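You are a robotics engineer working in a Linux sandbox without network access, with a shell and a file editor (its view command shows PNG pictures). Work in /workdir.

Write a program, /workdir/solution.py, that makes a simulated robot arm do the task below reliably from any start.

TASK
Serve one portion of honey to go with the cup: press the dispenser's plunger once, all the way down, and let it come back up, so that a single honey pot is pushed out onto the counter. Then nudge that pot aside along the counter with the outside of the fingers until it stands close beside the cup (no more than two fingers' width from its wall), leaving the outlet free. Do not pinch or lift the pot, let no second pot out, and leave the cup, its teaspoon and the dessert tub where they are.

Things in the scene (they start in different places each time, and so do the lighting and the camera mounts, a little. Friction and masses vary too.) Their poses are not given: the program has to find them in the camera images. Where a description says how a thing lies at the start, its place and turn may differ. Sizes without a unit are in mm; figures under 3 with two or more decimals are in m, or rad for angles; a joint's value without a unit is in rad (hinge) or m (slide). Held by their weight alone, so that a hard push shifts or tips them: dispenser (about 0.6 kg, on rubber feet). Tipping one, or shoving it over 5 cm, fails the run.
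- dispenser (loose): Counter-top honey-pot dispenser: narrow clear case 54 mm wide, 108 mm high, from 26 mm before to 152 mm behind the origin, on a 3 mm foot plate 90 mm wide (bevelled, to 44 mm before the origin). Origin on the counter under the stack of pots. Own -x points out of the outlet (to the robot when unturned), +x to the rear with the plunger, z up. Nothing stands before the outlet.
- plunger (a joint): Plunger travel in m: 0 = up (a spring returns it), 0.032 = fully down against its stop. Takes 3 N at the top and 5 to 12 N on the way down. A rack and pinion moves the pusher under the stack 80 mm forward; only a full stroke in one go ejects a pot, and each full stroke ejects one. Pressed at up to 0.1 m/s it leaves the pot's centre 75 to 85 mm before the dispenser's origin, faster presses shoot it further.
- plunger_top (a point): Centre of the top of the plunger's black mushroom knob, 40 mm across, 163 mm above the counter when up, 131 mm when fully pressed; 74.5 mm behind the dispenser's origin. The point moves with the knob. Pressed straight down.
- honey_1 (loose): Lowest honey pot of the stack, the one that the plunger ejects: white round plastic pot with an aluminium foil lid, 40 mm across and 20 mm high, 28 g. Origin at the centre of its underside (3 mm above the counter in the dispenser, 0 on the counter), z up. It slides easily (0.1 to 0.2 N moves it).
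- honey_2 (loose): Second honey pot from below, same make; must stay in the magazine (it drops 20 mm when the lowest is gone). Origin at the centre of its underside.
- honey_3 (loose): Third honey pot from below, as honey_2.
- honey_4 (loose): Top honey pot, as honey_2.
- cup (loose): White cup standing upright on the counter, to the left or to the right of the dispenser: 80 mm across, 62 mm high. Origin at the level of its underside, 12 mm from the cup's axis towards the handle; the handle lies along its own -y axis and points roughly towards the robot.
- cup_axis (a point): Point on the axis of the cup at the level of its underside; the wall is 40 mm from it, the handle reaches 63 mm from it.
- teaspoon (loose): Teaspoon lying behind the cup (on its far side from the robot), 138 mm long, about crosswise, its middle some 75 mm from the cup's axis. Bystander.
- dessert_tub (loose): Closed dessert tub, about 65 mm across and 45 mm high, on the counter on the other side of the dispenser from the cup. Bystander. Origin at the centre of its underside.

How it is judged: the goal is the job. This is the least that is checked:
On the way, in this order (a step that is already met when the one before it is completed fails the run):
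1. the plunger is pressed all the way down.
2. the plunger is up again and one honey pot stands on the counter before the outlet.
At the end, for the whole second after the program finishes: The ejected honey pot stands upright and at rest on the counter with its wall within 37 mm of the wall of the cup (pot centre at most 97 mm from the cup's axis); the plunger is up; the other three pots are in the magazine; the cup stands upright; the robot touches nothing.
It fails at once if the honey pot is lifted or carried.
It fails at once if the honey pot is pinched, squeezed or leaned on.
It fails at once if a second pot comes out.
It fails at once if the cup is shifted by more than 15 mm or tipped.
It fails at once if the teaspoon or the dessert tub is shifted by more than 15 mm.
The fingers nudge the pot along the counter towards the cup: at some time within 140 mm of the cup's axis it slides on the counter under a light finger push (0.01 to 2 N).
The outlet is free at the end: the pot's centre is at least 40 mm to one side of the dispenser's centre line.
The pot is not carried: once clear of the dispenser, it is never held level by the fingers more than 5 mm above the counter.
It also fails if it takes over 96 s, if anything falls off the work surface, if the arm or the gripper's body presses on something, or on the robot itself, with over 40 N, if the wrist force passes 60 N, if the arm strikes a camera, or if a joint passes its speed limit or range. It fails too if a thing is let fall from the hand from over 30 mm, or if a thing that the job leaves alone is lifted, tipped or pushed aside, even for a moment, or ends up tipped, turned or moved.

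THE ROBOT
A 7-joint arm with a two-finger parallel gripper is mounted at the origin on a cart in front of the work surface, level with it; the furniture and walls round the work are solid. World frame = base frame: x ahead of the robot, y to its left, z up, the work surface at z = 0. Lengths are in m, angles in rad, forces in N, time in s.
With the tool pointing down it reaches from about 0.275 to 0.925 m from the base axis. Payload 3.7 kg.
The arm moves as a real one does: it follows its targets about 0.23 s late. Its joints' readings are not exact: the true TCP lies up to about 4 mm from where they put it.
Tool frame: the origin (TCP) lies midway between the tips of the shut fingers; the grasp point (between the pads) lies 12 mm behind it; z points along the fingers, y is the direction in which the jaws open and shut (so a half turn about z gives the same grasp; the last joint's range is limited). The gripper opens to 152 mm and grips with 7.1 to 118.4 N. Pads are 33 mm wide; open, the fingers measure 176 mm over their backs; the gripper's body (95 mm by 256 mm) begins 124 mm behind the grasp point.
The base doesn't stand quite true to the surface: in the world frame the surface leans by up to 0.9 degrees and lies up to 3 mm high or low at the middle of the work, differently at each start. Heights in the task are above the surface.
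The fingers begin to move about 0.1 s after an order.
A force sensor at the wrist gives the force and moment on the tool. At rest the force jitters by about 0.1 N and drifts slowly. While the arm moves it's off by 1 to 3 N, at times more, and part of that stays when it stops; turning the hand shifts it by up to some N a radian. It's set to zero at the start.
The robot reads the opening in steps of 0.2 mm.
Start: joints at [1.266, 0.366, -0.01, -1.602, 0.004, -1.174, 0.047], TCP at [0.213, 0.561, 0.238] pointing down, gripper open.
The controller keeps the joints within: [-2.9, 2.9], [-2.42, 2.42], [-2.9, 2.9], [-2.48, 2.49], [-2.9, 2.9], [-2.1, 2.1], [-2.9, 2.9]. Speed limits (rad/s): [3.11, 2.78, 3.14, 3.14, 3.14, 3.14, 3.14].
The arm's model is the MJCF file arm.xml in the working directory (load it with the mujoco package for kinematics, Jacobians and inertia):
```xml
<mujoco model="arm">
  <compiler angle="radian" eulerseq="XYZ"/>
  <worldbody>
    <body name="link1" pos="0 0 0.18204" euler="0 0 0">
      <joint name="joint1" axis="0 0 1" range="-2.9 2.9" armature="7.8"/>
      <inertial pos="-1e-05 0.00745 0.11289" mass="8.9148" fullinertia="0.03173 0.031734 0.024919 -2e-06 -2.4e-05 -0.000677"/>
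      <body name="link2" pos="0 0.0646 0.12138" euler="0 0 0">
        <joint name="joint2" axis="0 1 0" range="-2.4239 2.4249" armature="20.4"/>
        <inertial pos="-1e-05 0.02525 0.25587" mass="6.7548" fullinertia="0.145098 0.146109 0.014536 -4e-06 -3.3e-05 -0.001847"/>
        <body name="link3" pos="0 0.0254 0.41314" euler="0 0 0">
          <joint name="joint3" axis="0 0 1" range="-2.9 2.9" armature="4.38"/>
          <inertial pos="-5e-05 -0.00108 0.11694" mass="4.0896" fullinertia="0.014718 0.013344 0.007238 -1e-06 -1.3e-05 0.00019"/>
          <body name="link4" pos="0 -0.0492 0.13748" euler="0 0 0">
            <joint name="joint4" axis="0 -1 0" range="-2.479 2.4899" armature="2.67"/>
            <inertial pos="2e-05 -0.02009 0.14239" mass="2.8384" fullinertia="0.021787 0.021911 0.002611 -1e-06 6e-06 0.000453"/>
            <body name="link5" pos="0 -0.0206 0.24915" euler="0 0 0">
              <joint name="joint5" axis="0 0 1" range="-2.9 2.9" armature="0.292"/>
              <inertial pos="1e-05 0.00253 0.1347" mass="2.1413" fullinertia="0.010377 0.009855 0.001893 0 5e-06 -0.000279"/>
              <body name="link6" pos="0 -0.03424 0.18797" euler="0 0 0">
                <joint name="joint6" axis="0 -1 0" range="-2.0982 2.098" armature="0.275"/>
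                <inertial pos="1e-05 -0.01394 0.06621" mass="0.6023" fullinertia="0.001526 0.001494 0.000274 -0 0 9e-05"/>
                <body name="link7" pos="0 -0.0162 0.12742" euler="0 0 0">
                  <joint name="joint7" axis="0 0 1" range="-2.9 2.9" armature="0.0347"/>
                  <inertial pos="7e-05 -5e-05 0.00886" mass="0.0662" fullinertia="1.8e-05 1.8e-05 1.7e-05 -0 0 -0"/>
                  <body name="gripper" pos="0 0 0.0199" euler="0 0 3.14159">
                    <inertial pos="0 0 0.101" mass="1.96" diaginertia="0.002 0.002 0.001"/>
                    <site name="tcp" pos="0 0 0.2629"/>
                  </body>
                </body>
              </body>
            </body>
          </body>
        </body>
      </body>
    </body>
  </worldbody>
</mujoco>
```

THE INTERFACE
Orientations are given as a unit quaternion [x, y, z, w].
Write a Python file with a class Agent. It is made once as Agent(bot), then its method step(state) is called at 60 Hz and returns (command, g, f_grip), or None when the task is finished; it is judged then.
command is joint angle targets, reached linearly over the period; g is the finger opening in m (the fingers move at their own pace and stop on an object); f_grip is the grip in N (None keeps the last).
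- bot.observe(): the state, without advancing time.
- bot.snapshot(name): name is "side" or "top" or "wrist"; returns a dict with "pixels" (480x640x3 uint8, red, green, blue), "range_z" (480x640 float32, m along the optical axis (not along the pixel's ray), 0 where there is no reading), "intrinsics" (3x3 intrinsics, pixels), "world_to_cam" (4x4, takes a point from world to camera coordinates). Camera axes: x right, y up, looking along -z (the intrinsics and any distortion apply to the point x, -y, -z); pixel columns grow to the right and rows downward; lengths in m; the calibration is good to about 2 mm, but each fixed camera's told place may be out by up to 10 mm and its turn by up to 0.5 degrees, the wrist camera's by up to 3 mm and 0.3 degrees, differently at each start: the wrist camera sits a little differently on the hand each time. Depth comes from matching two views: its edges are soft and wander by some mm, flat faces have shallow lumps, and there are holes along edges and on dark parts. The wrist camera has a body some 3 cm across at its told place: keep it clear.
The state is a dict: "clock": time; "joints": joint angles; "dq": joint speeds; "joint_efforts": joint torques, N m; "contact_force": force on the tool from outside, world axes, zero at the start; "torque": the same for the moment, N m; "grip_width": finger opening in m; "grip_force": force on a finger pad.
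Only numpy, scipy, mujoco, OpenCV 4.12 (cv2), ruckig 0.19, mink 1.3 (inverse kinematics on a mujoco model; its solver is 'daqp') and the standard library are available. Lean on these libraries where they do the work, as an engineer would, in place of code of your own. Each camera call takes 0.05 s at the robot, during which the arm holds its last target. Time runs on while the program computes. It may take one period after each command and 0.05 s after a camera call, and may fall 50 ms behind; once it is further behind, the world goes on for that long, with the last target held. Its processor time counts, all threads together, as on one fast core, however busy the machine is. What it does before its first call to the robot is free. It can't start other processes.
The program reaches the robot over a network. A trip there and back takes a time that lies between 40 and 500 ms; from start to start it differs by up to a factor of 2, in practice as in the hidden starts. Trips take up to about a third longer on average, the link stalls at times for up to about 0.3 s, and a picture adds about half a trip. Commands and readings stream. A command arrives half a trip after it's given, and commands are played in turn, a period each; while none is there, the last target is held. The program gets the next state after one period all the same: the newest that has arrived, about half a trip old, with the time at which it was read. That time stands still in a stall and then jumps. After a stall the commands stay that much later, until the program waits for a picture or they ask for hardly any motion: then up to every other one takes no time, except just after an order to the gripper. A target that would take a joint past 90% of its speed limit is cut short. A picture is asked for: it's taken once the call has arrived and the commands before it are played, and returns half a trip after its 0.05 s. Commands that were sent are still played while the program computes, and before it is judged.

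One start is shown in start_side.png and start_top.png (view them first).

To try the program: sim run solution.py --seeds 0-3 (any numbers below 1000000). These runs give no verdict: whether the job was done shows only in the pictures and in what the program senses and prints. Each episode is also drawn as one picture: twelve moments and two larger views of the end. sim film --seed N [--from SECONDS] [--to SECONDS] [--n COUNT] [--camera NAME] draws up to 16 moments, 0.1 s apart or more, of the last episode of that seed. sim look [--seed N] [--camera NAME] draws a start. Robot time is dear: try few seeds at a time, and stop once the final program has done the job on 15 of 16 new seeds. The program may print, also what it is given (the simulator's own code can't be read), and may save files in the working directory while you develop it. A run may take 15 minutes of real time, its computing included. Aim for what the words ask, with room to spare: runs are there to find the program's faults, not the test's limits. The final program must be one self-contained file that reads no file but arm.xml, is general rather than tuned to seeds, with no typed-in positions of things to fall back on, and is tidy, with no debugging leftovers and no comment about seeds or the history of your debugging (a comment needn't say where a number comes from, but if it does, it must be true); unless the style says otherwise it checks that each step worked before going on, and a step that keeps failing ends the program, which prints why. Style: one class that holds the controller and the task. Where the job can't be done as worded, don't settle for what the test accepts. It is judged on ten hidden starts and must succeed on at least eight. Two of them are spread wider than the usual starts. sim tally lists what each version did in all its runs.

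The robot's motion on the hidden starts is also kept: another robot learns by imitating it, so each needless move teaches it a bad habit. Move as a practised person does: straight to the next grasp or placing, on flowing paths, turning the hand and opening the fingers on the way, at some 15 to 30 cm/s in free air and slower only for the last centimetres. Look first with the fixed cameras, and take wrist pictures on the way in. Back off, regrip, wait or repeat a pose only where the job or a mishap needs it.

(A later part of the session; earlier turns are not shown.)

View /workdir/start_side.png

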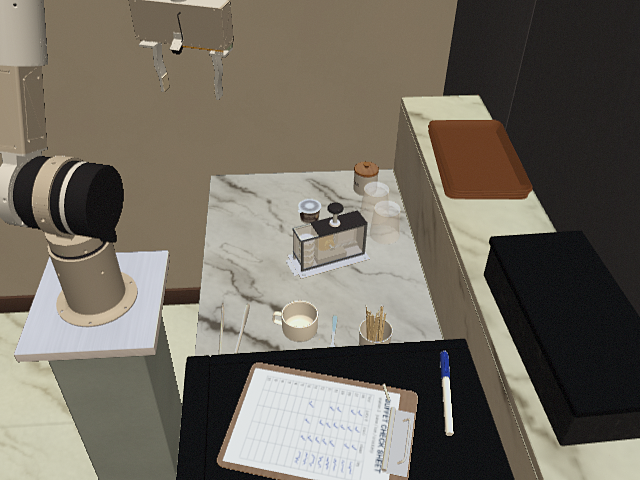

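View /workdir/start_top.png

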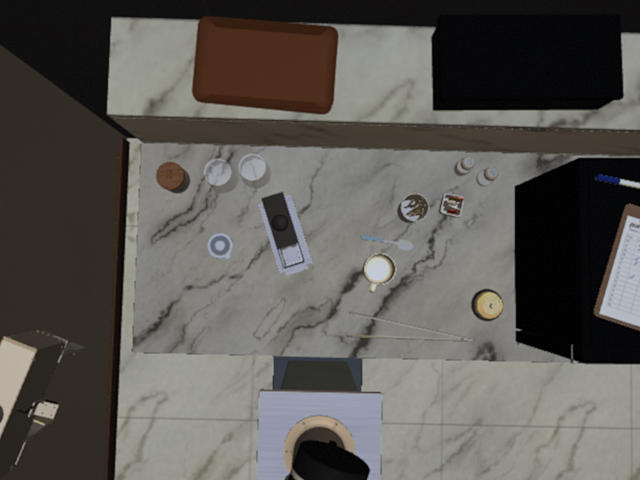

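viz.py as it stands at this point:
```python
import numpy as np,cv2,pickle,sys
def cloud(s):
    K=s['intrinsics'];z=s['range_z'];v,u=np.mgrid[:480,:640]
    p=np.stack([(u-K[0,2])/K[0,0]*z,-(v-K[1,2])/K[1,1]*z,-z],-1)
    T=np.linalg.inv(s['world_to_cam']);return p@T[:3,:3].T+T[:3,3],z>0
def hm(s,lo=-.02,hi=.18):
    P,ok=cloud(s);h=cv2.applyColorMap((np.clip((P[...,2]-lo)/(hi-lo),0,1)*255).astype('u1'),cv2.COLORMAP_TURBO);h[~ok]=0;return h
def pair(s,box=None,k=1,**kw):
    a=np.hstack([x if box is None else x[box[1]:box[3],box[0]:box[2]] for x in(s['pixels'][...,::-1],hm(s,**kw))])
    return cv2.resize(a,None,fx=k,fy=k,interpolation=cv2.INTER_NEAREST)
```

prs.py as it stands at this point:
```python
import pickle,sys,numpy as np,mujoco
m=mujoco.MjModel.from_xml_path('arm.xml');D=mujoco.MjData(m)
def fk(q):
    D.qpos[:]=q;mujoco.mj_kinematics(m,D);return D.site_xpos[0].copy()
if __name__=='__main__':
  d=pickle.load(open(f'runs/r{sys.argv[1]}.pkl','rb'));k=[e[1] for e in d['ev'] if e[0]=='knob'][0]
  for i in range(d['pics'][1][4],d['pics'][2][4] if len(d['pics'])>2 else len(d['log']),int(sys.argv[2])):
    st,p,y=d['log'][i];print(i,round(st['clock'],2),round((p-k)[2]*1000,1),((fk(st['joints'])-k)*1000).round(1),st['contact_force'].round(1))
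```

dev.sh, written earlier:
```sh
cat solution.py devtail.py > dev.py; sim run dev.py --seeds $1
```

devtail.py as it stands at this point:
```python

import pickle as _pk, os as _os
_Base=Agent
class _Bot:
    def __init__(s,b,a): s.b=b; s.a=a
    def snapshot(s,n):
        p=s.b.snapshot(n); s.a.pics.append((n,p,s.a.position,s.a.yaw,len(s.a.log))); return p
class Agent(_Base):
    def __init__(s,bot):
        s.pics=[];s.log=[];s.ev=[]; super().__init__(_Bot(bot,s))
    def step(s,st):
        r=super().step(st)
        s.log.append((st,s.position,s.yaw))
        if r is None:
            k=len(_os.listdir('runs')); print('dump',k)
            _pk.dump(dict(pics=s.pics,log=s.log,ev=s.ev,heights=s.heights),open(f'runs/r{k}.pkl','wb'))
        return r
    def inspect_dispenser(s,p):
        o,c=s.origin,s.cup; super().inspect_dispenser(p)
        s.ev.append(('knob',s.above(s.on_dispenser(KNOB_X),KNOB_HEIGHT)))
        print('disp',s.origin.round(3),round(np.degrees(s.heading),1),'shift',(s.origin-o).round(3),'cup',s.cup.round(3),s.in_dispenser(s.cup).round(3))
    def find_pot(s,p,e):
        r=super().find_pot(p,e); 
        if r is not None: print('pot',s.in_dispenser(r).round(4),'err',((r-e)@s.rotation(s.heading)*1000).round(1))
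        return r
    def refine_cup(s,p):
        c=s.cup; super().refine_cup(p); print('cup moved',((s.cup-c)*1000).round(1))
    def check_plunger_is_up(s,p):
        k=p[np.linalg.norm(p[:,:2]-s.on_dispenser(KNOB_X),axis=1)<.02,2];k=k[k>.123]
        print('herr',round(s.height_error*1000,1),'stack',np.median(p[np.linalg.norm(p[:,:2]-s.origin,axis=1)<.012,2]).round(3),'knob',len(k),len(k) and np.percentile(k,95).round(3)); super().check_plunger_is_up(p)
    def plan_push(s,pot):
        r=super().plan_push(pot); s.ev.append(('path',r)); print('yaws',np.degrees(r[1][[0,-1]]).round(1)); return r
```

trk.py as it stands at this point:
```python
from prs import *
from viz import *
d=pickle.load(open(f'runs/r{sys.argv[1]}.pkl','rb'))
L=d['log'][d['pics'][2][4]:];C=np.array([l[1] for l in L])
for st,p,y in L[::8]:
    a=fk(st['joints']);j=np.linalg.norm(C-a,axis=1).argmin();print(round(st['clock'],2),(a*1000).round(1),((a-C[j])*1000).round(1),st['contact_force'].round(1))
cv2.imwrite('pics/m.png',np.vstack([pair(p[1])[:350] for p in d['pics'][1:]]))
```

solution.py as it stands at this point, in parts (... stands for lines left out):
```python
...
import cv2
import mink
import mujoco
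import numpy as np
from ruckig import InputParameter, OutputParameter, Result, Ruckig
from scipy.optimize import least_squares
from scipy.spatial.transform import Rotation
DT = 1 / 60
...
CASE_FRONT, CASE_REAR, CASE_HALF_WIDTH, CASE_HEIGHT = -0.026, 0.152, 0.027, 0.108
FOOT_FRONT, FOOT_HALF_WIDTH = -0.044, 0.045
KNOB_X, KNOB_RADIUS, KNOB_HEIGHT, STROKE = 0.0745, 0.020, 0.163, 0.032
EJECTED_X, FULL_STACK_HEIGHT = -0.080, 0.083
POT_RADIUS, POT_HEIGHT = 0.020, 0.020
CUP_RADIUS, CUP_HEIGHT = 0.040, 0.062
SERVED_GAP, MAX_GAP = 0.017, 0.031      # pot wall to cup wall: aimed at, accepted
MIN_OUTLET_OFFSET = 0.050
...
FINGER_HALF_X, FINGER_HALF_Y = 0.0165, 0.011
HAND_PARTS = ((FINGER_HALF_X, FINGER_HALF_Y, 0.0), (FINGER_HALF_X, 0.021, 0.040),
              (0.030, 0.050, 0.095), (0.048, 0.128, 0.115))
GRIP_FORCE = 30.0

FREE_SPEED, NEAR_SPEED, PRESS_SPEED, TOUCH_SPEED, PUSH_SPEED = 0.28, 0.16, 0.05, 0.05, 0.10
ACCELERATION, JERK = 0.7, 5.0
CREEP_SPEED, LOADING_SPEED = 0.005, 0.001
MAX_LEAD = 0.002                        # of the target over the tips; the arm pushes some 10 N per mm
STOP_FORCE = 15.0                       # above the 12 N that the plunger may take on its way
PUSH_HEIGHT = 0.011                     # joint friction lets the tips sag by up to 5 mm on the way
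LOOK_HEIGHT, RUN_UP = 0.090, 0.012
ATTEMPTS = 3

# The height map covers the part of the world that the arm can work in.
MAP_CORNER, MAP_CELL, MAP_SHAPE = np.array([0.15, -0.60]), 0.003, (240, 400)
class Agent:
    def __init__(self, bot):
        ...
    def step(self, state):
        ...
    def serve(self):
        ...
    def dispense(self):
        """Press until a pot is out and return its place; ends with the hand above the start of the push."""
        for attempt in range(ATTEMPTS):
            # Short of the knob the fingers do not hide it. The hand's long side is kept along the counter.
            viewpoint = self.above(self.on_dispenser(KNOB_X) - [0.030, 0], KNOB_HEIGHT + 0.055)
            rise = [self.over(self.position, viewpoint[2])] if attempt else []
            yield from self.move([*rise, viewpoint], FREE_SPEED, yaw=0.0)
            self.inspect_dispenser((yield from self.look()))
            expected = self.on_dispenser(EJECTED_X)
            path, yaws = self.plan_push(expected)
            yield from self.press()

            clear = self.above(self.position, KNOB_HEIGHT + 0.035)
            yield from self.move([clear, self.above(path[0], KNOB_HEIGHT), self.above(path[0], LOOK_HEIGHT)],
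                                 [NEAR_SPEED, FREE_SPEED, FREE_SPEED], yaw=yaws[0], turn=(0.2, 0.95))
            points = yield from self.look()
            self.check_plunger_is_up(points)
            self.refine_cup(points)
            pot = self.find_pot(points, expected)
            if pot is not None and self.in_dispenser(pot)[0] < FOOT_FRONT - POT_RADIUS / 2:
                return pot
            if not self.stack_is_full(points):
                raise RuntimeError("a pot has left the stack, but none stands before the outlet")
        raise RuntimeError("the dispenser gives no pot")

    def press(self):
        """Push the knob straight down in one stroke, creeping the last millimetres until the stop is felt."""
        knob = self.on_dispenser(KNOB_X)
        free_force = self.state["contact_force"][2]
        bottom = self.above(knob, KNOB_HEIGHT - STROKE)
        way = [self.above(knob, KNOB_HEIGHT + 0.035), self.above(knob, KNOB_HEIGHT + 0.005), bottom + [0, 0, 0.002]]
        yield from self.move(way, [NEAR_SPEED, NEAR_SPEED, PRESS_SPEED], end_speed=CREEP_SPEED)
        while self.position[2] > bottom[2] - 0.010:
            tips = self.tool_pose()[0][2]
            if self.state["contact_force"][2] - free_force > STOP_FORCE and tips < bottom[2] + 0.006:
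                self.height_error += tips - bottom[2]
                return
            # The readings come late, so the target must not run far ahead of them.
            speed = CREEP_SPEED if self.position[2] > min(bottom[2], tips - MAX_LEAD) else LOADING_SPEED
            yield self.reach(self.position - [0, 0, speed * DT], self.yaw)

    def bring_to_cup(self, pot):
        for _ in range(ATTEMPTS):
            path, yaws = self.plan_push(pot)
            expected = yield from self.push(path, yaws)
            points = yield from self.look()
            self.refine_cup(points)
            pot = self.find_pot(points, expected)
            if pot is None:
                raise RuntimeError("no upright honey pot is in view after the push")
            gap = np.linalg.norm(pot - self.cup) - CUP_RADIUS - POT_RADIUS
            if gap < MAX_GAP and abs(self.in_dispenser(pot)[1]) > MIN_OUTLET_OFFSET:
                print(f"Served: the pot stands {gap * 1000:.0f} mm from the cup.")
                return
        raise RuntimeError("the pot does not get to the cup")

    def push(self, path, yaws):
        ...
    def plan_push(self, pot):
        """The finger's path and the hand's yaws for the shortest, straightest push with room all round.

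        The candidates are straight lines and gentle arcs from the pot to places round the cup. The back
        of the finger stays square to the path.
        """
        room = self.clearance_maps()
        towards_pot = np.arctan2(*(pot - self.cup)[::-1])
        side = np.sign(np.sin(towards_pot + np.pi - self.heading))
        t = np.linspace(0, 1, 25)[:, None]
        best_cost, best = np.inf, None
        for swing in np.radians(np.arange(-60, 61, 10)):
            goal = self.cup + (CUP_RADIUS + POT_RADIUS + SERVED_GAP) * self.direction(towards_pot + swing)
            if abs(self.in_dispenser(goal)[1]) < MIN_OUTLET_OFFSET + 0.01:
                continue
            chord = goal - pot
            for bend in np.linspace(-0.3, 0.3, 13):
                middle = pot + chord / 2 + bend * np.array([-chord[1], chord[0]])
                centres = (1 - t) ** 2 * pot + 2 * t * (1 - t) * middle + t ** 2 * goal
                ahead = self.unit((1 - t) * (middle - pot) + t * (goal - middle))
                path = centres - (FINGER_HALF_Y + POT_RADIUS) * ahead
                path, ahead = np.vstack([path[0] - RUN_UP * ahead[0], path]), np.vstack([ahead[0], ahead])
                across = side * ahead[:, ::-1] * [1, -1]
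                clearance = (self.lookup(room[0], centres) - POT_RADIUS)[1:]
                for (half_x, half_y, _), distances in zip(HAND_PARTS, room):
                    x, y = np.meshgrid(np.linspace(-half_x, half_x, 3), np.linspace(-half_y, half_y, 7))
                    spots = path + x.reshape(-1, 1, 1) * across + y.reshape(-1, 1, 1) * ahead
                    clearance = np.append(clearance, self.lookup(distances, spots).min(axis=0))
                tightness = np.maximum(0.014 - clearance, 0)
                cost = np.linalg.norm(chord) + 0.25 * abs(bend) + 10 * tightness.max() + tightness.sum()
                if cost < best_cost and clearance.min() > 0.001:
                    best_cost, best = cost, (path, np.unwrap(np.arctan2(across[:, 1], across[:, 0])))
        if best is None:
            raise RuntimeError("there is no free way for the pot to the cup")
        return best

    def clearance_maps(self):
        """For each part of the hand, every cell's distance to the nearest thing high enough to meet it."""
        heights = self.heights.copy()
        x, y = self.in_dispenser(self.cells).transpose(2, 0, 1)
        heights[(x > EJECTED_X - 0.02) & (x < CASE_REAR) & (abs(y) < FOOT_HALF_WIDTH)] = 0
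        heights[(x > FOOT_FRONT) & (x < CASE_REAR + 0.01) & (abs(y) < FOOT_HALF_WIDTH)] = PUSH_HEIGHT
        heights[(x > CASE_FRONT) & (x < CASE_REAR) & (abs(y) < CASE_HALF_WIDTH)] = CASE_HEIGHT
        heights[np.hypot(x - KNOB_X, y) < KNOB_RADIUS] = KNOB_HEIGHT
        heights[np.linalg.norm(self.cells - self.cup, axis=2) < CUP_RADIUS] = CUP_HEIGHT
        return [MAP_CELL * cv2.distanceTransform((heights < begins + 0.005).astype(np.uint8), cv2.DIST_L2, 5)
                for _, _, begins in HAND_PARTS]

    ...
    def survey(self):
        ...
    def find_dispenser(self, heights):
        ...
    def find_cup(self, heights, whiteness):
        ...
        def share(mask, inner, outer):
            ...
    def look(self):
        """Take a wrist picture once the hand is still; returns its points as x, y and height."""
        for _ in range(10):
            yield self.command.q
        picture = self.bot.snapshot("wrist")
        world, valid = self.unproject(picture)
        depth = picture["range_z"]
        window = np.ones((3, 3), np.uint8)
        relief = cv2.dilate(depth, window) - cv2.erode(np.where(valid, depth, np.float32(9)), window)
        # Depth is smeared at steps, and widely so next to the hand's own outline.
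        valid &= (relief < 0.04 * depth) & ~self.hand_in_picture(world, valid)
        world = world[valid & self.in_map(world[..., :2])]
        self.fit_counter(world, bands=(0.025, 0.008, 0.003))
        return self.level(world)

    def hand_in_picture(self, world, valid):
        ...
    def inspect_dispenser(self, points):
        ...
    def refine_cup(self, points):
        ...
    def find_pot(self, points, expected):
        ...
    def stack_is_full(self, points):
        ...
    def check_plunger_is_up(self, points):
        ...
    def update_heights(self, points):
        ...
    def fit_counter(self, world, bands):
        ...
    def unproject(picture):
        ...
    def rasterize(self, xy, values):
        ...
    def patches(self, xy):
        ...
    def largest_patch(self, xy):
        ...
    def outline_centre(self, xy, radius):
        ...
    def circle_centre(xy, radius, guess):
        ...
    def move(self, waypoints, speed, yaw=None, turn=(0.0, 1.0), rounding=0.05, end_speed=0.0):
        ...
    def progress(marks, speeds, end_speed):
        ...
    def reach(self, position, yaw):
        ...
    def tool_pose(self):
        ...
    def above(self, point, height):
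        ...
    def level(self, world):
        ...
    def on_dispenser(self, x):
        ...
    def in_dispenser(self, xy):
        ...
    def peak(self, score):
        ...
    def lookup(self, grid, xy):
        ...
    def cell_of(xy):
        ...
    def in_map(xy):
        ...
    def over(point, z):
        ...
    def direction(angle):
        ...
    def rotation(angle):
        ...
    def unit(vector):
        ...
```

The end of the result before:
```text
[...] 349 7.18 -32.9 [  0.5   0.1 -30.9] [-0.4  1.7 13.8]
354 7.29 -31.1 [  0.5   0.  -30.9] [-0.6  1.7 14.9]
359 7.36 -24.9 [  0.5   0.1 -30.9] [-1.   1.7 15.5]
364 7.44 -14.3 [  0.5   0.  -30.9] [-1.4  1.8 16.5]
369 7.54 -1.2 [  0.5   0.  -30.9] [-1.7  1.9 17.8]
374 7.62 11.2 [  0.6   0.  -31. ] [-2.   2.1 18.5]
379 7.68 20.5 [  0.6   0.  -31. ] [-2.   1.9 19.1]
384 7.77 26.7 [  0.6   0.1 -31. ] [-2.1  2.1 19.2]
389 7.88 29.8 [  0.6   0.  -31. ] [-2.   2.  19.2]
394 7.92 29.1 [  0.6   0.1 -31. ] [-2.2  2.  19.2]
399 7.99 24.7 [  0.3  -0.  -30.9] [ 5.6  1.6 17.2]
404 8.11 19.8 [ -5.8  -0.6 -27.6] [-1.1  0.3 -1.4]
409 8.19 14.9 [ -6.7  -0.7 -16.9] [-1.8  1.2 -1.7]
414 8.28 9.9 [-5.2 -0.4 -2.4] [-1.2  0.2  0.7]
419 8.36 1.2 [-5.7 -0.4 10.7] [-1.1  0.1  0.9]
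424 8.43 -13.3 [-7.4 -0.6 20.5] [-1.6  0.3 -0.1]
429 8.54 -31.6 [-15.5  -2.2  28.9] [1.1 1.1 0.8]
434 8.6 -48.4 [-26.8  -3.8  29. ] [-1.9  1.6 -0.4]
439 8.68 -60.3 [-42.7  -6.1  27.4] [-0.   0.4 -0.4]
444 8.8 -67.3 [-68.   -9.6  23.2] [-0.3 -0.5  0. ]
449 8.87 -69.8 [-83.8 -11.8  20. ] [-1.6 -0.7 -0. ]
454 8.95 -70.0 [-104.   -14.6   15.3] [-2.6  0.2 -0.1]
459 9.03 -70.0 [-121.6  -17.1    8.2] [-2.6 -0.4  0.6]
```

```bash
cd /workdir; cat > rep.py <<'E'
from viz import *
import solution as S,importlib
def drain(g):
    try:
        while 1: next(g)
    except StopIteration as e: return e.value
class B:
    def snapshot(s,n): return s.p
def draw(a,path):
    im=cv2.applyColorMap((np.clip(a.heights/.16,0,1)**.5*255).astype('u1'),cv2.COLORMAP_TURBO);im[a.heights<.005]=0;im[a.cell_of(path)]=255
    im[a.cell_of(a.cup+.04*np.array([a.direction(t) for t in np.arange(0,6.28,.2)]))]=(255,0,255)
    return cv2.resize(im[20:210][::-1,::-1][:,30:370],None,fx=2,fy=2,interpolation=0)
def replay(k):
    d=pickle.load(open(f'runs/r{k}.pkl','rb'));b=B();a=S.Agent(b);P=d['pics']
    def look(i):
        b.p,a.position,a.yaw=P[i][1:4];return drain(a.look())
    b.p=P[0][1];a.survey();a.inspect_dispenser(look(1));e=a.on_dispenser(-.08);p,y=a.plan_push(e);i1=draw(a,p)
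    pts=look(2);a.refine_cup(pts);pot=a.find_pot(pts,e);p2,y2=a.plan_push(pot);print(k,np.degrees([y[0],y[-1],y2[0],y2[-1]]).round(1))
    return np.hstack([i1,draw(a,p2)])
if __name__=='__main__': cv2.imwrite('pics/m.png',np.vstack([replay(k) for k in sys.argv[1:]]))
E
python rep.py 1 2 0
```

View /workdir/pics/m.png

```text
1 [ 1.3  1.3  2.6 36. ]
2 [3.2 3.2 3.3 3.3]
0 [-12.8  -1.3 -13.9  -2.5]
```

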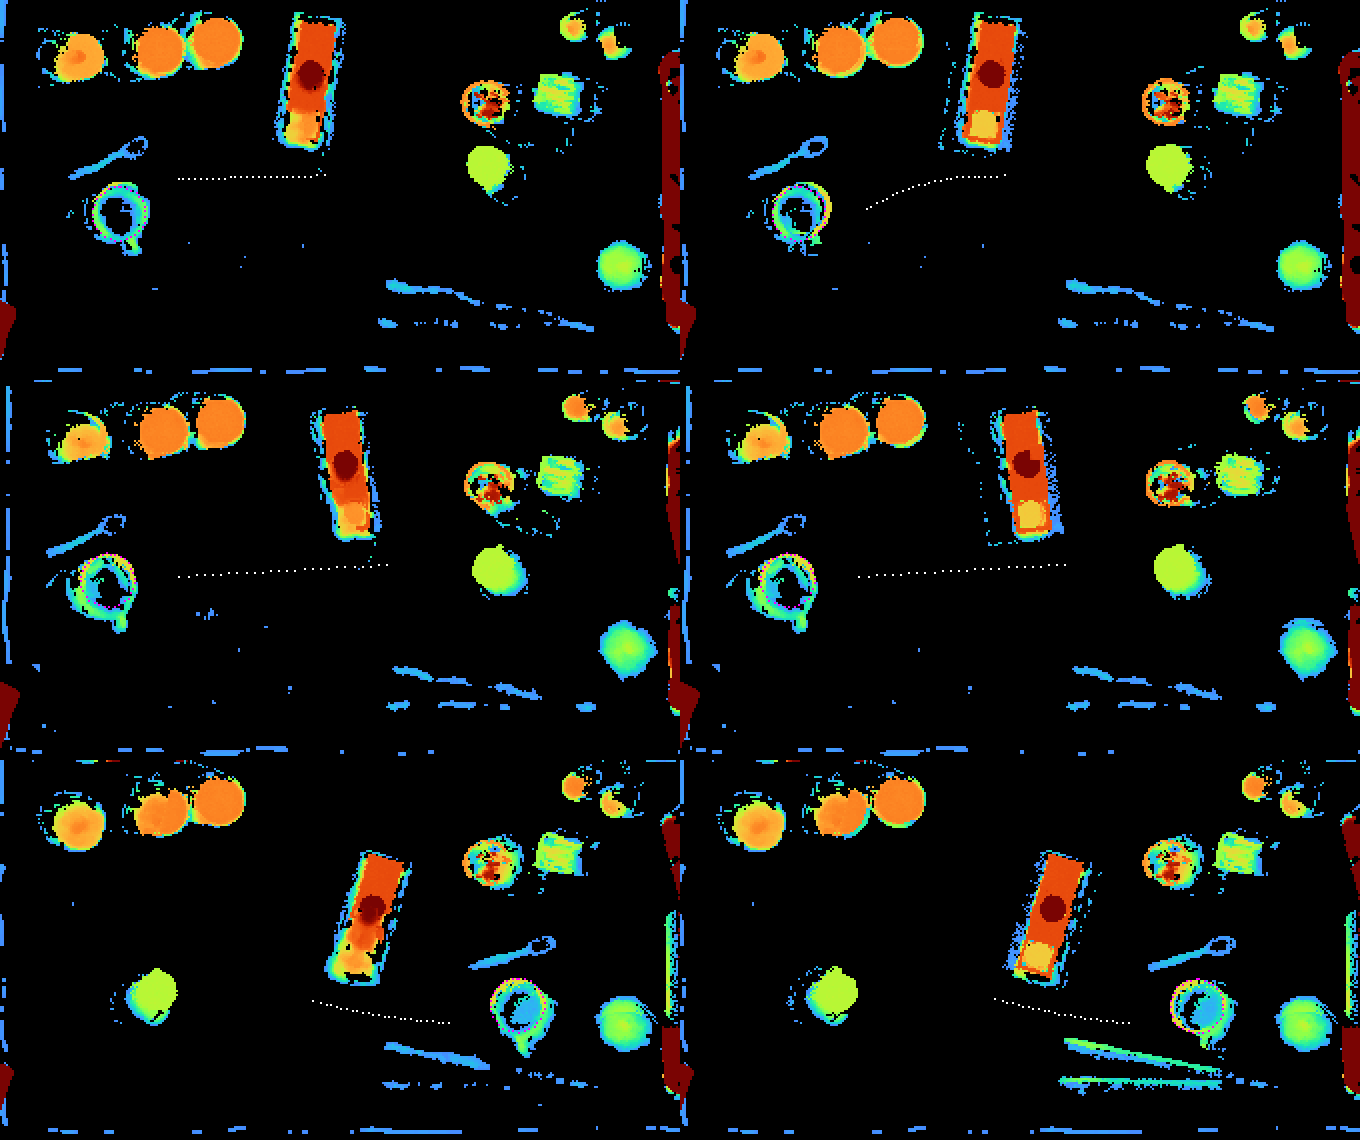

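```bash
cd /workdir; python - <<'E'
s=open('solution.py').read()
def rep(a,b):
    global s
    assert a in s,a; s=s.replace(a,b)
rep('''            # Short of the knob the fingers do not hide it. The hand's long side is kept along the counter.
            viewpoint = self.above(self.on_dispenser(KNOB_X) - [0.030, 0], KNOB_HEIGHT + 0.055)
''','''            # On the way in, short of the knob, the wrist camera sees both the dispenser and the cup.
            knob = self.on_dispenser(KNOB_X)
            short = np.clip(self.cup + [0.08, -0.24] - knob, [-0.13, 0.0], [-0.05, 0.14])
            viewpoint = self.above(knob + short, KNOB_HEIGHT + 0.065)
''')
rep('''            yield from self.move([*rise, viewpoint]''','''            # At yaw 0 the hand's long side lies along the counter, clear of the wall behind it.
            yield from self.move([*rise, viewpoint]''')
rep("way = [self.above(knob, KNOB_HEIGHT + 0.035), self.above(knob, KNOB_HEIGHT + 0.005), bottom + [0, 0, 0.002]]","way = [self.above(knob, KNOB_HEIGHT + 0.050), self.above(knob, KNOB_HEIGHT + 0.005), bottom + [0, 0, 0.002]]")
rep("[NEAR_SPEED, NEAR_SPEED, PRESS_SPEED], end_speed","[NEAR_SPEED, NEAR_SPEED, PRESS_SPEED], end_speed")
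rep("window = np.ones((3, 3), np.uint8)","window = np.ones((5, 5), np.uint8)")
rep("relief < 0.04 * depth","relief < 0.06 * depth")
rep('''        heights = self.heights.copy()
''','''        heights = cv2.medianBlur(self.heights, 3)
        _, labels, stats, _ = cv2.connectedComponentsWithStats((heights > 0.005).astype(np.uint8))
        heights[stats[labels, cv2.CC_STAT_AREA] < 12] = 0       # specks of depth noise
''')
rep("np.linspace(-0.3, 0.3, 13)","np.linspace(-0.4, 0.4, 17)")
open('solution.py','w').write(s)
E
python rep.py 1 2 0; sh dev.sh 4-7
```

```text
1 [-1.2 -1.2  6.2  6.2]
2 [3.1 3.1 5.9 5.9]
0 [-10.1 -10.1 -13.8  -2.4]
seed 4: ran (16.55 s, 0.51 s of it while the program computed)
  peaks (forces smoothed over 0.04 s; joint_speed as a share of its limit): {'wrist_N': 36.47, 'joint_speed': 0.23}
  printed:
    cup moved [8.3 6.1]
    disp [0.604 0.037] -10.1 shift [ 0.005 -0.012] cup [ 0.434 -0.217] [-0.123 -0.279]
    yaws [-16.7 -28.2]
    herr 3.9 stack 0.064 knob 3461 0.164
    cup moved [-0.4  0.7]
    pot [-0.08    0.0015] err [-0.   1.5]
    yaws [-16.8 -28.2]
    cup moved [ 0.5 -1.9]
    pot [-0.1214 -0.2012] err [2.5 0.8]
    Served: the pot stands 19 mm from the cup.
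    dump 3
seed 5: ran (16.46 s, 0.45 s of it while the program computed)
  peaks (forces smoothed over 0.04 s; joint_speed as a share of its limit): {'wrist_N': 24.63, 'joint_speed': 0.2}
  printed:
    cup moved [-1.6  9.8]
    disp [0.504 0.053] 10.7 shift [ 0.005 -0.006] cup [ 0.517 -0.244] [-0.043 -0.294]
    yaws [11.2 11.2]
    herr -0.1 stack 0.064 knob 3095 0.163
    cup moved [0. 0.]
    pot [-0.0837  0.002 ] err [-3.7  2. ]
    yaws [18.5 18.5]
    cup moved [ 1.6 -2.1]
    pot [-0.0524 -0.2181] err [ 0.9 -0.3]
    Served: the pot stands 19 mm from the cup.
    dump 5
seed 6: ran (18.6 s, 0.44 s of it while the program computed)
  peaks (forces smoothed over 0.04 s; joint_speed as a share of its limit): {'wrist_N': 20.54, 'joint_speed': 0.19}
  printed:
    cup moved [ 9.1 -1.7]
    disp [ 0.558 -0.076] 8.6 shift [-0.    -0.001] cup [0.411 0.313] [-0.088  0.406]
    yaws [9.7 9.7]
    herr 0.1 stack 0.065 knob 3104 0.164
    cup moved [0. 0.]
    pot [-0.0817 -0.0001] err [-1.7 -0.1]
    yaws [9.5 9.5]
    cup moved [-0.8 -0.3]
    pot [-0.0872  0.3279] err [-0.5 -1.6]
    Served: the pot stands 18 mm from the cup.
    dump 6
seed 7: ran (17.52 s, 0.53 s of it while the program computed)
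  peaks (forces smoothed over 0.04 s; joint_speed as a share of its limit): {'wrist_N': 25.66, 'joint_speed': 0.19}
  printed:
    cup moved [10.4  0.8]
    disp [ 0.557 -0.093] -4.3 shift [-0.004 -0.001] cup [0.471 0.308] [-0.115  0.394]
    yaws [0.9 0.9]
    herr 2.2 stack 0.065 knob 3071 0.165
    cup moved [0. 0.]
    pot [-0.0774  0.0038] err [2.6 3.8]
    yaws [1.3 1.3]
    cup moved [0.4 0.3]
    pot [-0.1096  0.3165] err [-1.7 -0.5]
    Served: the pot stands 18 mm from the cup.
    dump 4
seed 4 drawn, picture: /workdir/pics/film_10_4.png
seed 5 drawn, picture: /workdir/pics/film_10_5.png
seed 6 drawn, picture: /workdir/pics/film_10_6.png
seed 7 drawn, picture: /workdir/pics/film_10_7.png
4 run
```

```bash
cd /workdir; cat > summ.py <<'E'
from prs import *
for k in sys.argv[1:]:
    d=pickle.load(open(f'runs/r{k}.pkl','rb'));kn=[e[1] for e in d['ev'] if e[0]=='knob'][0]
    L=d['log'][d['pics'][1][4]+2:d['pics'][2][4]];z=np.array([fk(l[0]['joints'])[2] for l in L]);f=np.array([l[0]['contact_force'][2] for l in L]);f-=f[0];t=np.array([l[0]['clock'] for l in L])
    i=z.argmin();m_=(np.arange(len(z))<i)&(z>z[i]+.0015)&(z<z[i]+.028)
    dwell=np.ptp(t[z<z[i]+.002])
    L=d['log'][d['pics'][2][4]+2:];C=np.array([l[1] for l in L]);A=np.array([fk(l[0]['joints']) for l in L]);F=np.array([l[0]['contact_force'] for l in L])
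    low=A[:,2]<C[:,2].min()+.012;E=np.array([a-C[np.linalg.norm(C-a,axis=1).argmin()] for a in A[low]])*1000
    print(k,'plunger F',f[m_].min().round(1),f[m_].max().round(1),'dwell',dwell.round(2),'push err z',E[:,2].min().round(1),E[:,2].max().round(1),'xy',np.hypot(E[:,0],E[:,1]).max().round(1),'F',abs(F[low]).max(0).round(1),'t',[round(d['log'][p[4]-1][0]['clock'],1) for p in d['pics'][1:]])
E
python summ.py 1 2 3 4 5 6; sim film --seed 4 --from 10.5 --to 15.5 --n 12 --camera wrist
```

```text
1 plunger F 3.0 4.5 dwell 1.4 push err z -2.1 3.8 xy 7.0 F [1.9 2.3 1.7] t [3.7, 9.1, 14.2]
2 plunger F 2.5 3.9 dwell 2.58 push err z -2.8 2.8 xy 5.2 F [1.7 2.  2.6] t [3.7, 8.8, 14.6]
3 plunger F 2.6 3.8 dwell 0.94 push err z -3.8 4.2 xy 6.6 F [2.7 3.2 2. ] t [3.6, 9.2, 14.3]
4 plunger F 3.1 5.1 dwell 1.02 push err z -2.5 2.7 xy 5.1 F [2.  2.1 2. ] t [3.5, 9.3, 15.4]
5 plunger F 2.6 4.6 dwell 1.46 push err z -1.1 2.0 xy 4.5 F [2.2 1.6 1.6] t [3.5, 9.2, 14.5]
6 plunger F 3.1 4.5 dwell 1.7 push err z -3.0 2.3 xy 5.0 F [1.5 2.2 2.3] t [3.4, 10.2, 16.5]
picture: /workdir/pics/part_0_4.png
```

View /workdir/pics/part_0_4.png

```bash
cd /workdir; python prs.py 2 6 | sed -n 12,45p; sim film --seed 7 --from 5 --to 17 --n 16 --camera side
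```

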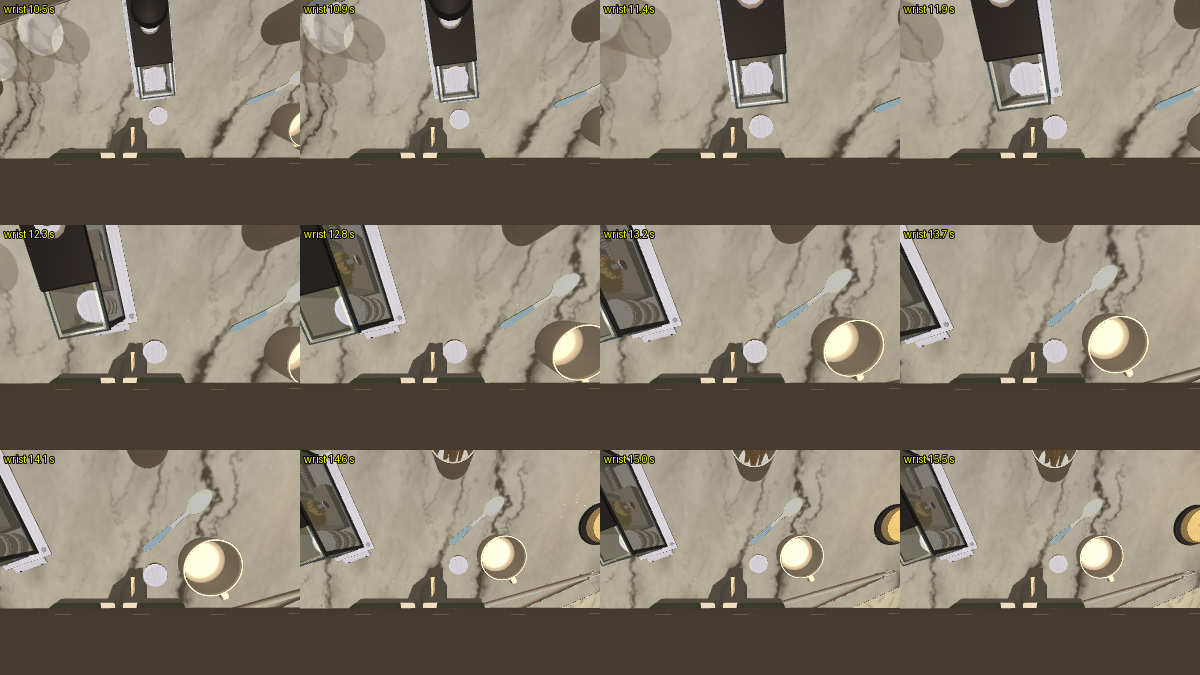

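```text
260 5.34 -16.3 [ 1.8 -0.3 13.8] [-0.7 -0.5 -0.8]
266 5.43 -21.3 [ 1.2 -0.4  7.7] [-0.7  0.1  0.1]
272 5.54 -26.3 [ 0.9 -0.2  1.7] [-1.3 -0.7  0.5]
278 5.64 -29.5 [ 0.8 -0.1 -3.4] [-0.5 -0.3  3.6]
284 5.74 -30.2 [ 0.8 -0.1 -8.6] [ 0.3 -1.   4.1]
290 5.8 -30.7 [  0.8  -0.1 -11.7] [ 0.4 -0.3  3.5]
296 5.93 -31.2 [  0.7  -0.  -18.8] [ 0.4 -1.2  3.1]
302 6.03 -31.7 [  0.6   0.1 -23.3] [ 1.5 -0.7  3.8]
308 6.14 -32.1 [  0.5   0.1 -27.5] [ 1.8 -0.5  3.5]
314 6.23 -32.2 [  0.4   0.1 -29.1] [ 2.4 -0.5  3.8]
320 6.35 -32.3 [  0.4   0.1 -30.1] [ 2.5 -0.2  3.9]
326 6.45 -32.7 [  0.4   0.1 -30.7] [ 2.3 -0.2  5.3]
332 6.55 -33.0 [  0.5   0.1 -30.9] [ 0.9 -0.1 11. ]
338 6.65 -33.1 [  0.5   0.1 -30.9] [-0.  -0.2 12.3]
344 6.74 -33.2 [  0.5   0.1 -30.9] [-0.5 -0.  13.8]
350 6.81 -33.3 [  0.5   0.1 -31. ] [-0.7 -0.2 15.3]
356 6.94 -32.4 [  0.5   0.1 -31. ] [-1.7  0.3 18.2]
362 7.04 -26.8 [  0.5   0.1 -31.1] [-2.1  0.  19.2]
368 7.15 -14.5 [  0.5   0.1 -31.1] [-2.5  0.4 20.4]
374 7.24 1.2 [  0.5   0.1 -31.1] [-2.6  0.2 21. ]
380 7.32 15.0 [  0.5   0.1 -31.1] [-2.9  0.3 20.8]
386 7.44 24.3 [  0.5   0.1 -31.1] [-2.7  0.3 21. ]
392 7.55 29.2 [ -1.4   0.1 -30.4] [ 2.5 -0.5  0.9]
398 7.6 28.8 [ -5.   -0.  -28.3] [ 0.3 -0.8 -0.5]
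404 7.75 23.3 [-5.3  0.1 -7.6] [-0.  -0.5 -1.2]
410 7.84 17.3 [-4.7 -0.7  7.5] [-1.  -1.8 -0. ]
416 7.9 11.2 [-6.  -1.6 15. ] [-1.2 -1.2  1.2]
422 8.05 4.4 [-10.7  -5.8  28.6] [2.9 0.9 2.9]
428 8.15 -9.5 [-28.1 -11.6  28.4] [ 0.5 -1.   1. ]
434 8.24 -30.4 [-46.3 -18.9  25.5] [ 0.4  0.5 -0.1]
440 8.32 -51.0 [-65.1 -26.6  22. ] [-0.1 -0.1  0.3]
446 8.39 -64.9 [-80.9 -33.2  18.6] [ 0.9 -0.3 -0.9]
452 8.53 -71.7 [-113.7  -46.7    9.5] [ 0.2 -0.3  1.2]
458 8.64 -73.1 [-132.   -54.4   -3.2] [-0.4 -1.9  1. ]
picture: /workdir/pics/part_1_7.png
```

```bash
cd /workdir; python - <<'E'
s=open('solution.py').read()
def rep(a,b):
    global s
    assert a in s,a; s=s.replace(a,b)
i=s.index('        free_force = self');j=s.index('    def bring_to_cup')
s=s[:i]+'''        bottom = self.above(knob, KNOB_HEIGHT - STROKE)
        way = [self.above(knob, KNOB_HEIGHT + 0.050), self.above(knob, KNOB_HEIGHT + 0.005), bottom + [0, 0, 0.003]]
        yield from self.move(way, [NEAR_SPEED, NEAR_SPEED, PRESS_SPEED], end_speed=CREEP_SPEED)
        spring_force = np.inf
        while self.position[2] > bottom[2] - 0.010:
            tips, force = self.tool_pose()[0][2], self.state["contact_force"][2]
            if tips < bottom[2] + STROKE / 2:
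                spring_force = min(spring_force, force)
            if force > spring_force + STOP_FORCE:
                self.height_error += np.clip(tips - bottom[2], -0.006, 0.006)
                return
            # The readings come late, so the target must not run far ahead of them.
            speed = CREEP_SPEED if self.position[2] > min(bottom[2], tips - MAX_LEAD) else LOADING_SPEED
            yield self.reach(self.position - [0, 0, speed * DT], self.yaw)

'''+s[j:]
rep("STOP_FORCE = 15.0                       # above the 12 N that the plunger may take on its way","STOP_FORCE = 8.0                        # a rise that the plunger's spring alone does not make")
open('solution.py','w').write(s)
E
cat > marg.py <<'E'
from rep import *
import glob
class A(S.Agent):
    def peak(s,score):
        p=super().peak(score);s.sc.append((score,p));return p
for f in sorted(glob.glob('runs/*.pkl')):
    b=B();a=A(b);a.sc=[];b.p=pickle.load(open(f,'rb'))['pics'][0][1];a.survey();o=[]
    for sc,p in a.sc[-2:]:
        far=np.linalg.norm(a.cells-p,axis=2)>.08;i=np.where(far,sc,-9).argmax();o+=[round(float(sc.max()),2),round(float(sc.flat[i]),2),a.cells.reshape(-1,2)[i].round(2)]
    print(f,*o)
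E
python marg.py
cat > syn.py <<'E'
from rep import *
rng=np.random.default_rng(0);a=S.Agent(None);bad=0;T=[]
for n in range(200):
    a.heading=np.radians(rng.uniform(-35,35));a.origin=np.array([rng.uniform(.45,.63),rng.uniform(-.11,.1)])
    a.cup=np.array([rng.uniform(.38,.57),a.origin[1]+rng.choice([-1,1])*rng.uniform(.19,.42)])
    a.heights=np.zeros(S.MAP_SHAPE,'f4');h=a.cup+.052*a.direction(np.pi+rng.uniform(-.6,.6));a.heights[np.linalg.norm(a.cells-h,axis=2)<.012]=.05
    q=a.cells-a.cup-[.075,0];a.heights[(abs(q[...,0])<.01)&(abs(q[...,1])<.069)]=.01
    try:
        p,y=a.plan_push(a.on_dispenser(rng.uniform(-.085,-.075)));T.append(abs(np.degrees(y[-1]-y[0])))
    except RuntimeError: bad+=1;print(np.degrees(a.heading).round(),a.in_dispenser(a.cup).round(3))
print(bad,np.percentile(T,[50,75,90,97,100]).round())
E
python syn.py
```

View /workdir/pics/part_1_7.png

```text
runs/r0.pkl 1.59 0.82 [ 0.63 -0.08] 3.05 1.35 [0.5  0.02]
runs/r1.pkl 1.49 0.72 [0.57 0.07] 2.96 1.34 [0.54 0.08]
runs/r2.pkl 1.56 0.75 [ 0.57 -0.02] 2.83 1.42 [ 0.54 -0.02]
runs/r3.pkl 1.55 0.78 [0.58 0.05] 3.17 1.3 [0.54 0.05]
runs/r4.pkl 1.58 0.76 [ 0.54 -0.09] 3.0 1.27 [ 0.43 -0.3 ]
runs/r5.pkl 1.62 0.71 [0.48 0.06] 3.11 1.27 [0.49 0.24]
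runs/r6.pkl 1.56 0.73 [ 0.54 -0.08] 2.97 1.4 [ 0.59 -0.32]
29.0 [-0.261 -0.092]
-23.0 [-0.294  0.129]
-34.0 [-0.336  0.153]
3 [11. 44. 62. 77. 77.]
```

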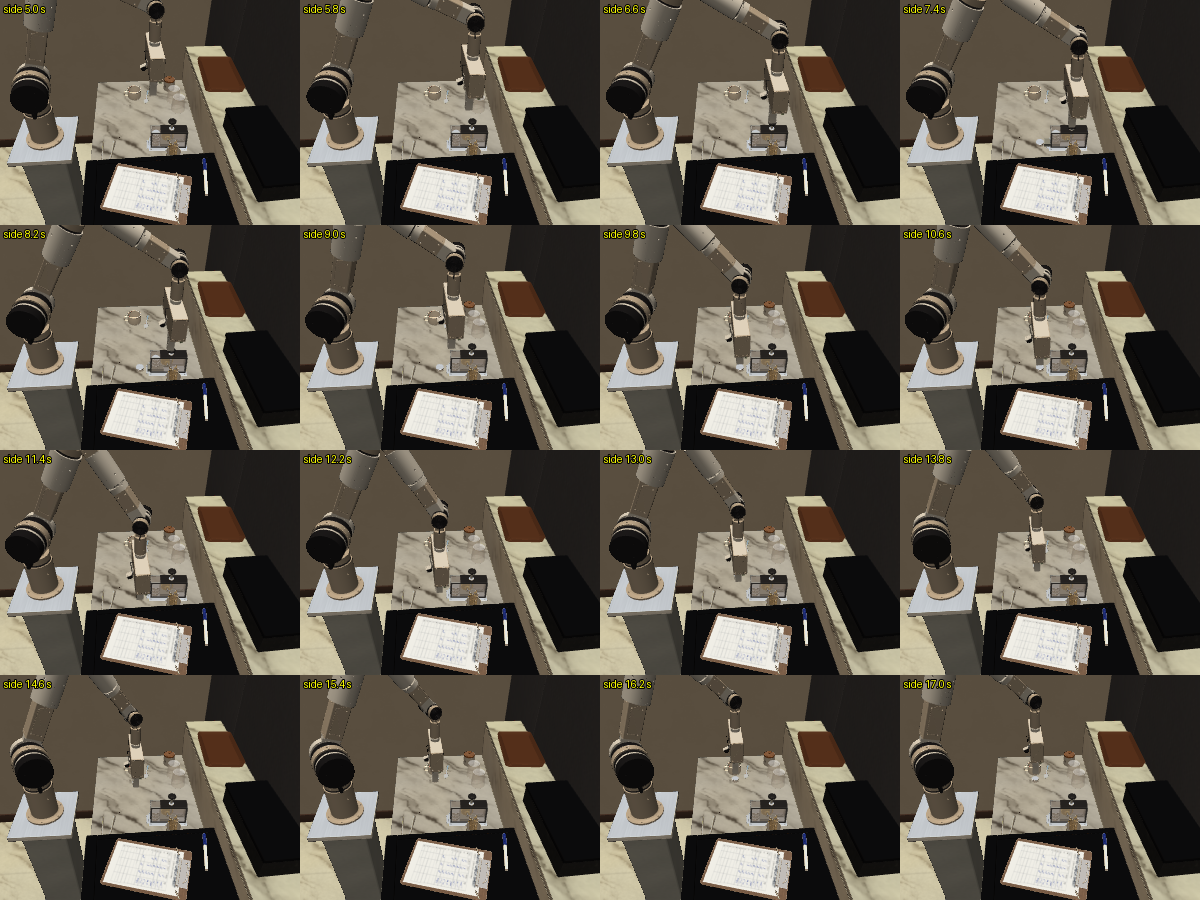

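```bash
cd /workdir; cat solution.py devtail.py | sed 's/np.linspace(-0.4, 0.4, 17)/[0.38]/; s/range(-60, 61, 10)/range(-60, 61, 10)/; s/clearance.min() > 0.001/True/' > devA.py
cat solution.py devtail.py > devB.py; cat >> devB.py <<'E'
_B2=Agent
class Agent(_B2):
    n=0;m=0
    def press(s):
        s.n+=1
        if s.n==1:
            k=s.on_dispenser(KNOB_X)
            yield from s.move([s.above(k,KNOB_HEIGHT+.05),s.above(k,KNOB_HEIGHT+.005),s.above(k,KNOB_HEIGHT-.006)],[.16,.16,.05])
        else: yield from super().press()
    def push(s,path,yaws):
        s.m+=1
        if s.m==1: path,yaws=path[:-5],yaws[:-5]
        return (yield from super().push(path,yaws))
E
sim run devA.py --seeds 8; sim run devB.py --seeds 9
```

```text
seed 8: ran (16.08 s, 0.39 s of it while the program computed)
  peaks (forces smoothed over 0.04 s; joint_speed as a share of its limit): {'wrist_N': 23.63, 'joint_speed': 0.29}
  printed:
    cup moved [ 5.5 -2.6]
    disp [0.48  0.135] 29.9 shift [ 0.002 -0.001] cup [0.531 0.335] [0.144 0.148]
    yaws [ 21.4 -53.1]
    herr -1.8 stack 0.064 knob 3345 0.163
    cup moved [-0.4 -1.9]
    pot [-0.0817 -0.0044] err [-1.7 -4.4]
    yaws [ 21.8 -52.7]
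    cup moved [-0.8  3.3]
    pot [0.0603 0.1514] err [-4.5  5.8]
    Served: the pot stands 23 mm from the cup.
    dump 7
seed 8 drawn, picture: /workdir/pics/film_11_8.png
1 run
seed 9: ran (24.63 s, 0.78 s of it while the program computed)
  peaks (forces smoothed over 0.04 s; joint_speed as a share of its limit): {'wrist_N': 22.79, 'joint_speed': 0.3}
  printed:
    cup moved [4.2 8.6]
    disp [0.48  0.044] 4.3 shift [-0.009 -0.016] cup [ 0.469 -0.188] [-0.028 -0.23 ]
    yaws [7.8 7.8]
    herr 0.0 stack 0.084 knob 2988 0.164
    cup moved [-1.2  0.9]
    cup moved [ 1.2 -5.3]
    disp [0.48  0.048] 4.1 shift [0.    0.005] cup [ 0.469 -0.188] [-0.028 -0.235]
    yaws [7.7 7.7]
    herr 0.5 stack 0.064 knob 3352 0.164
    cup moved [-1.4  1. ]
    pot [-0.0809 -0.0022] err [-0.9 -2.2]
    yaws [7.6 7.6]
    cup moved [ 1.2 -2. ]
    pot [-0.0724 -0.1339] err [0.4 0.3]
    yaws [27.5 27.5]
    cup moved [0.5 0.1]
    pot [-0.0568 -0.1651] err [2.  0.2]
    Served: the pot stands 17 mm from the cup.
    dump 8
seed 9 drawn, picture: /workdir/pics/film_12_9.png
1 run
```

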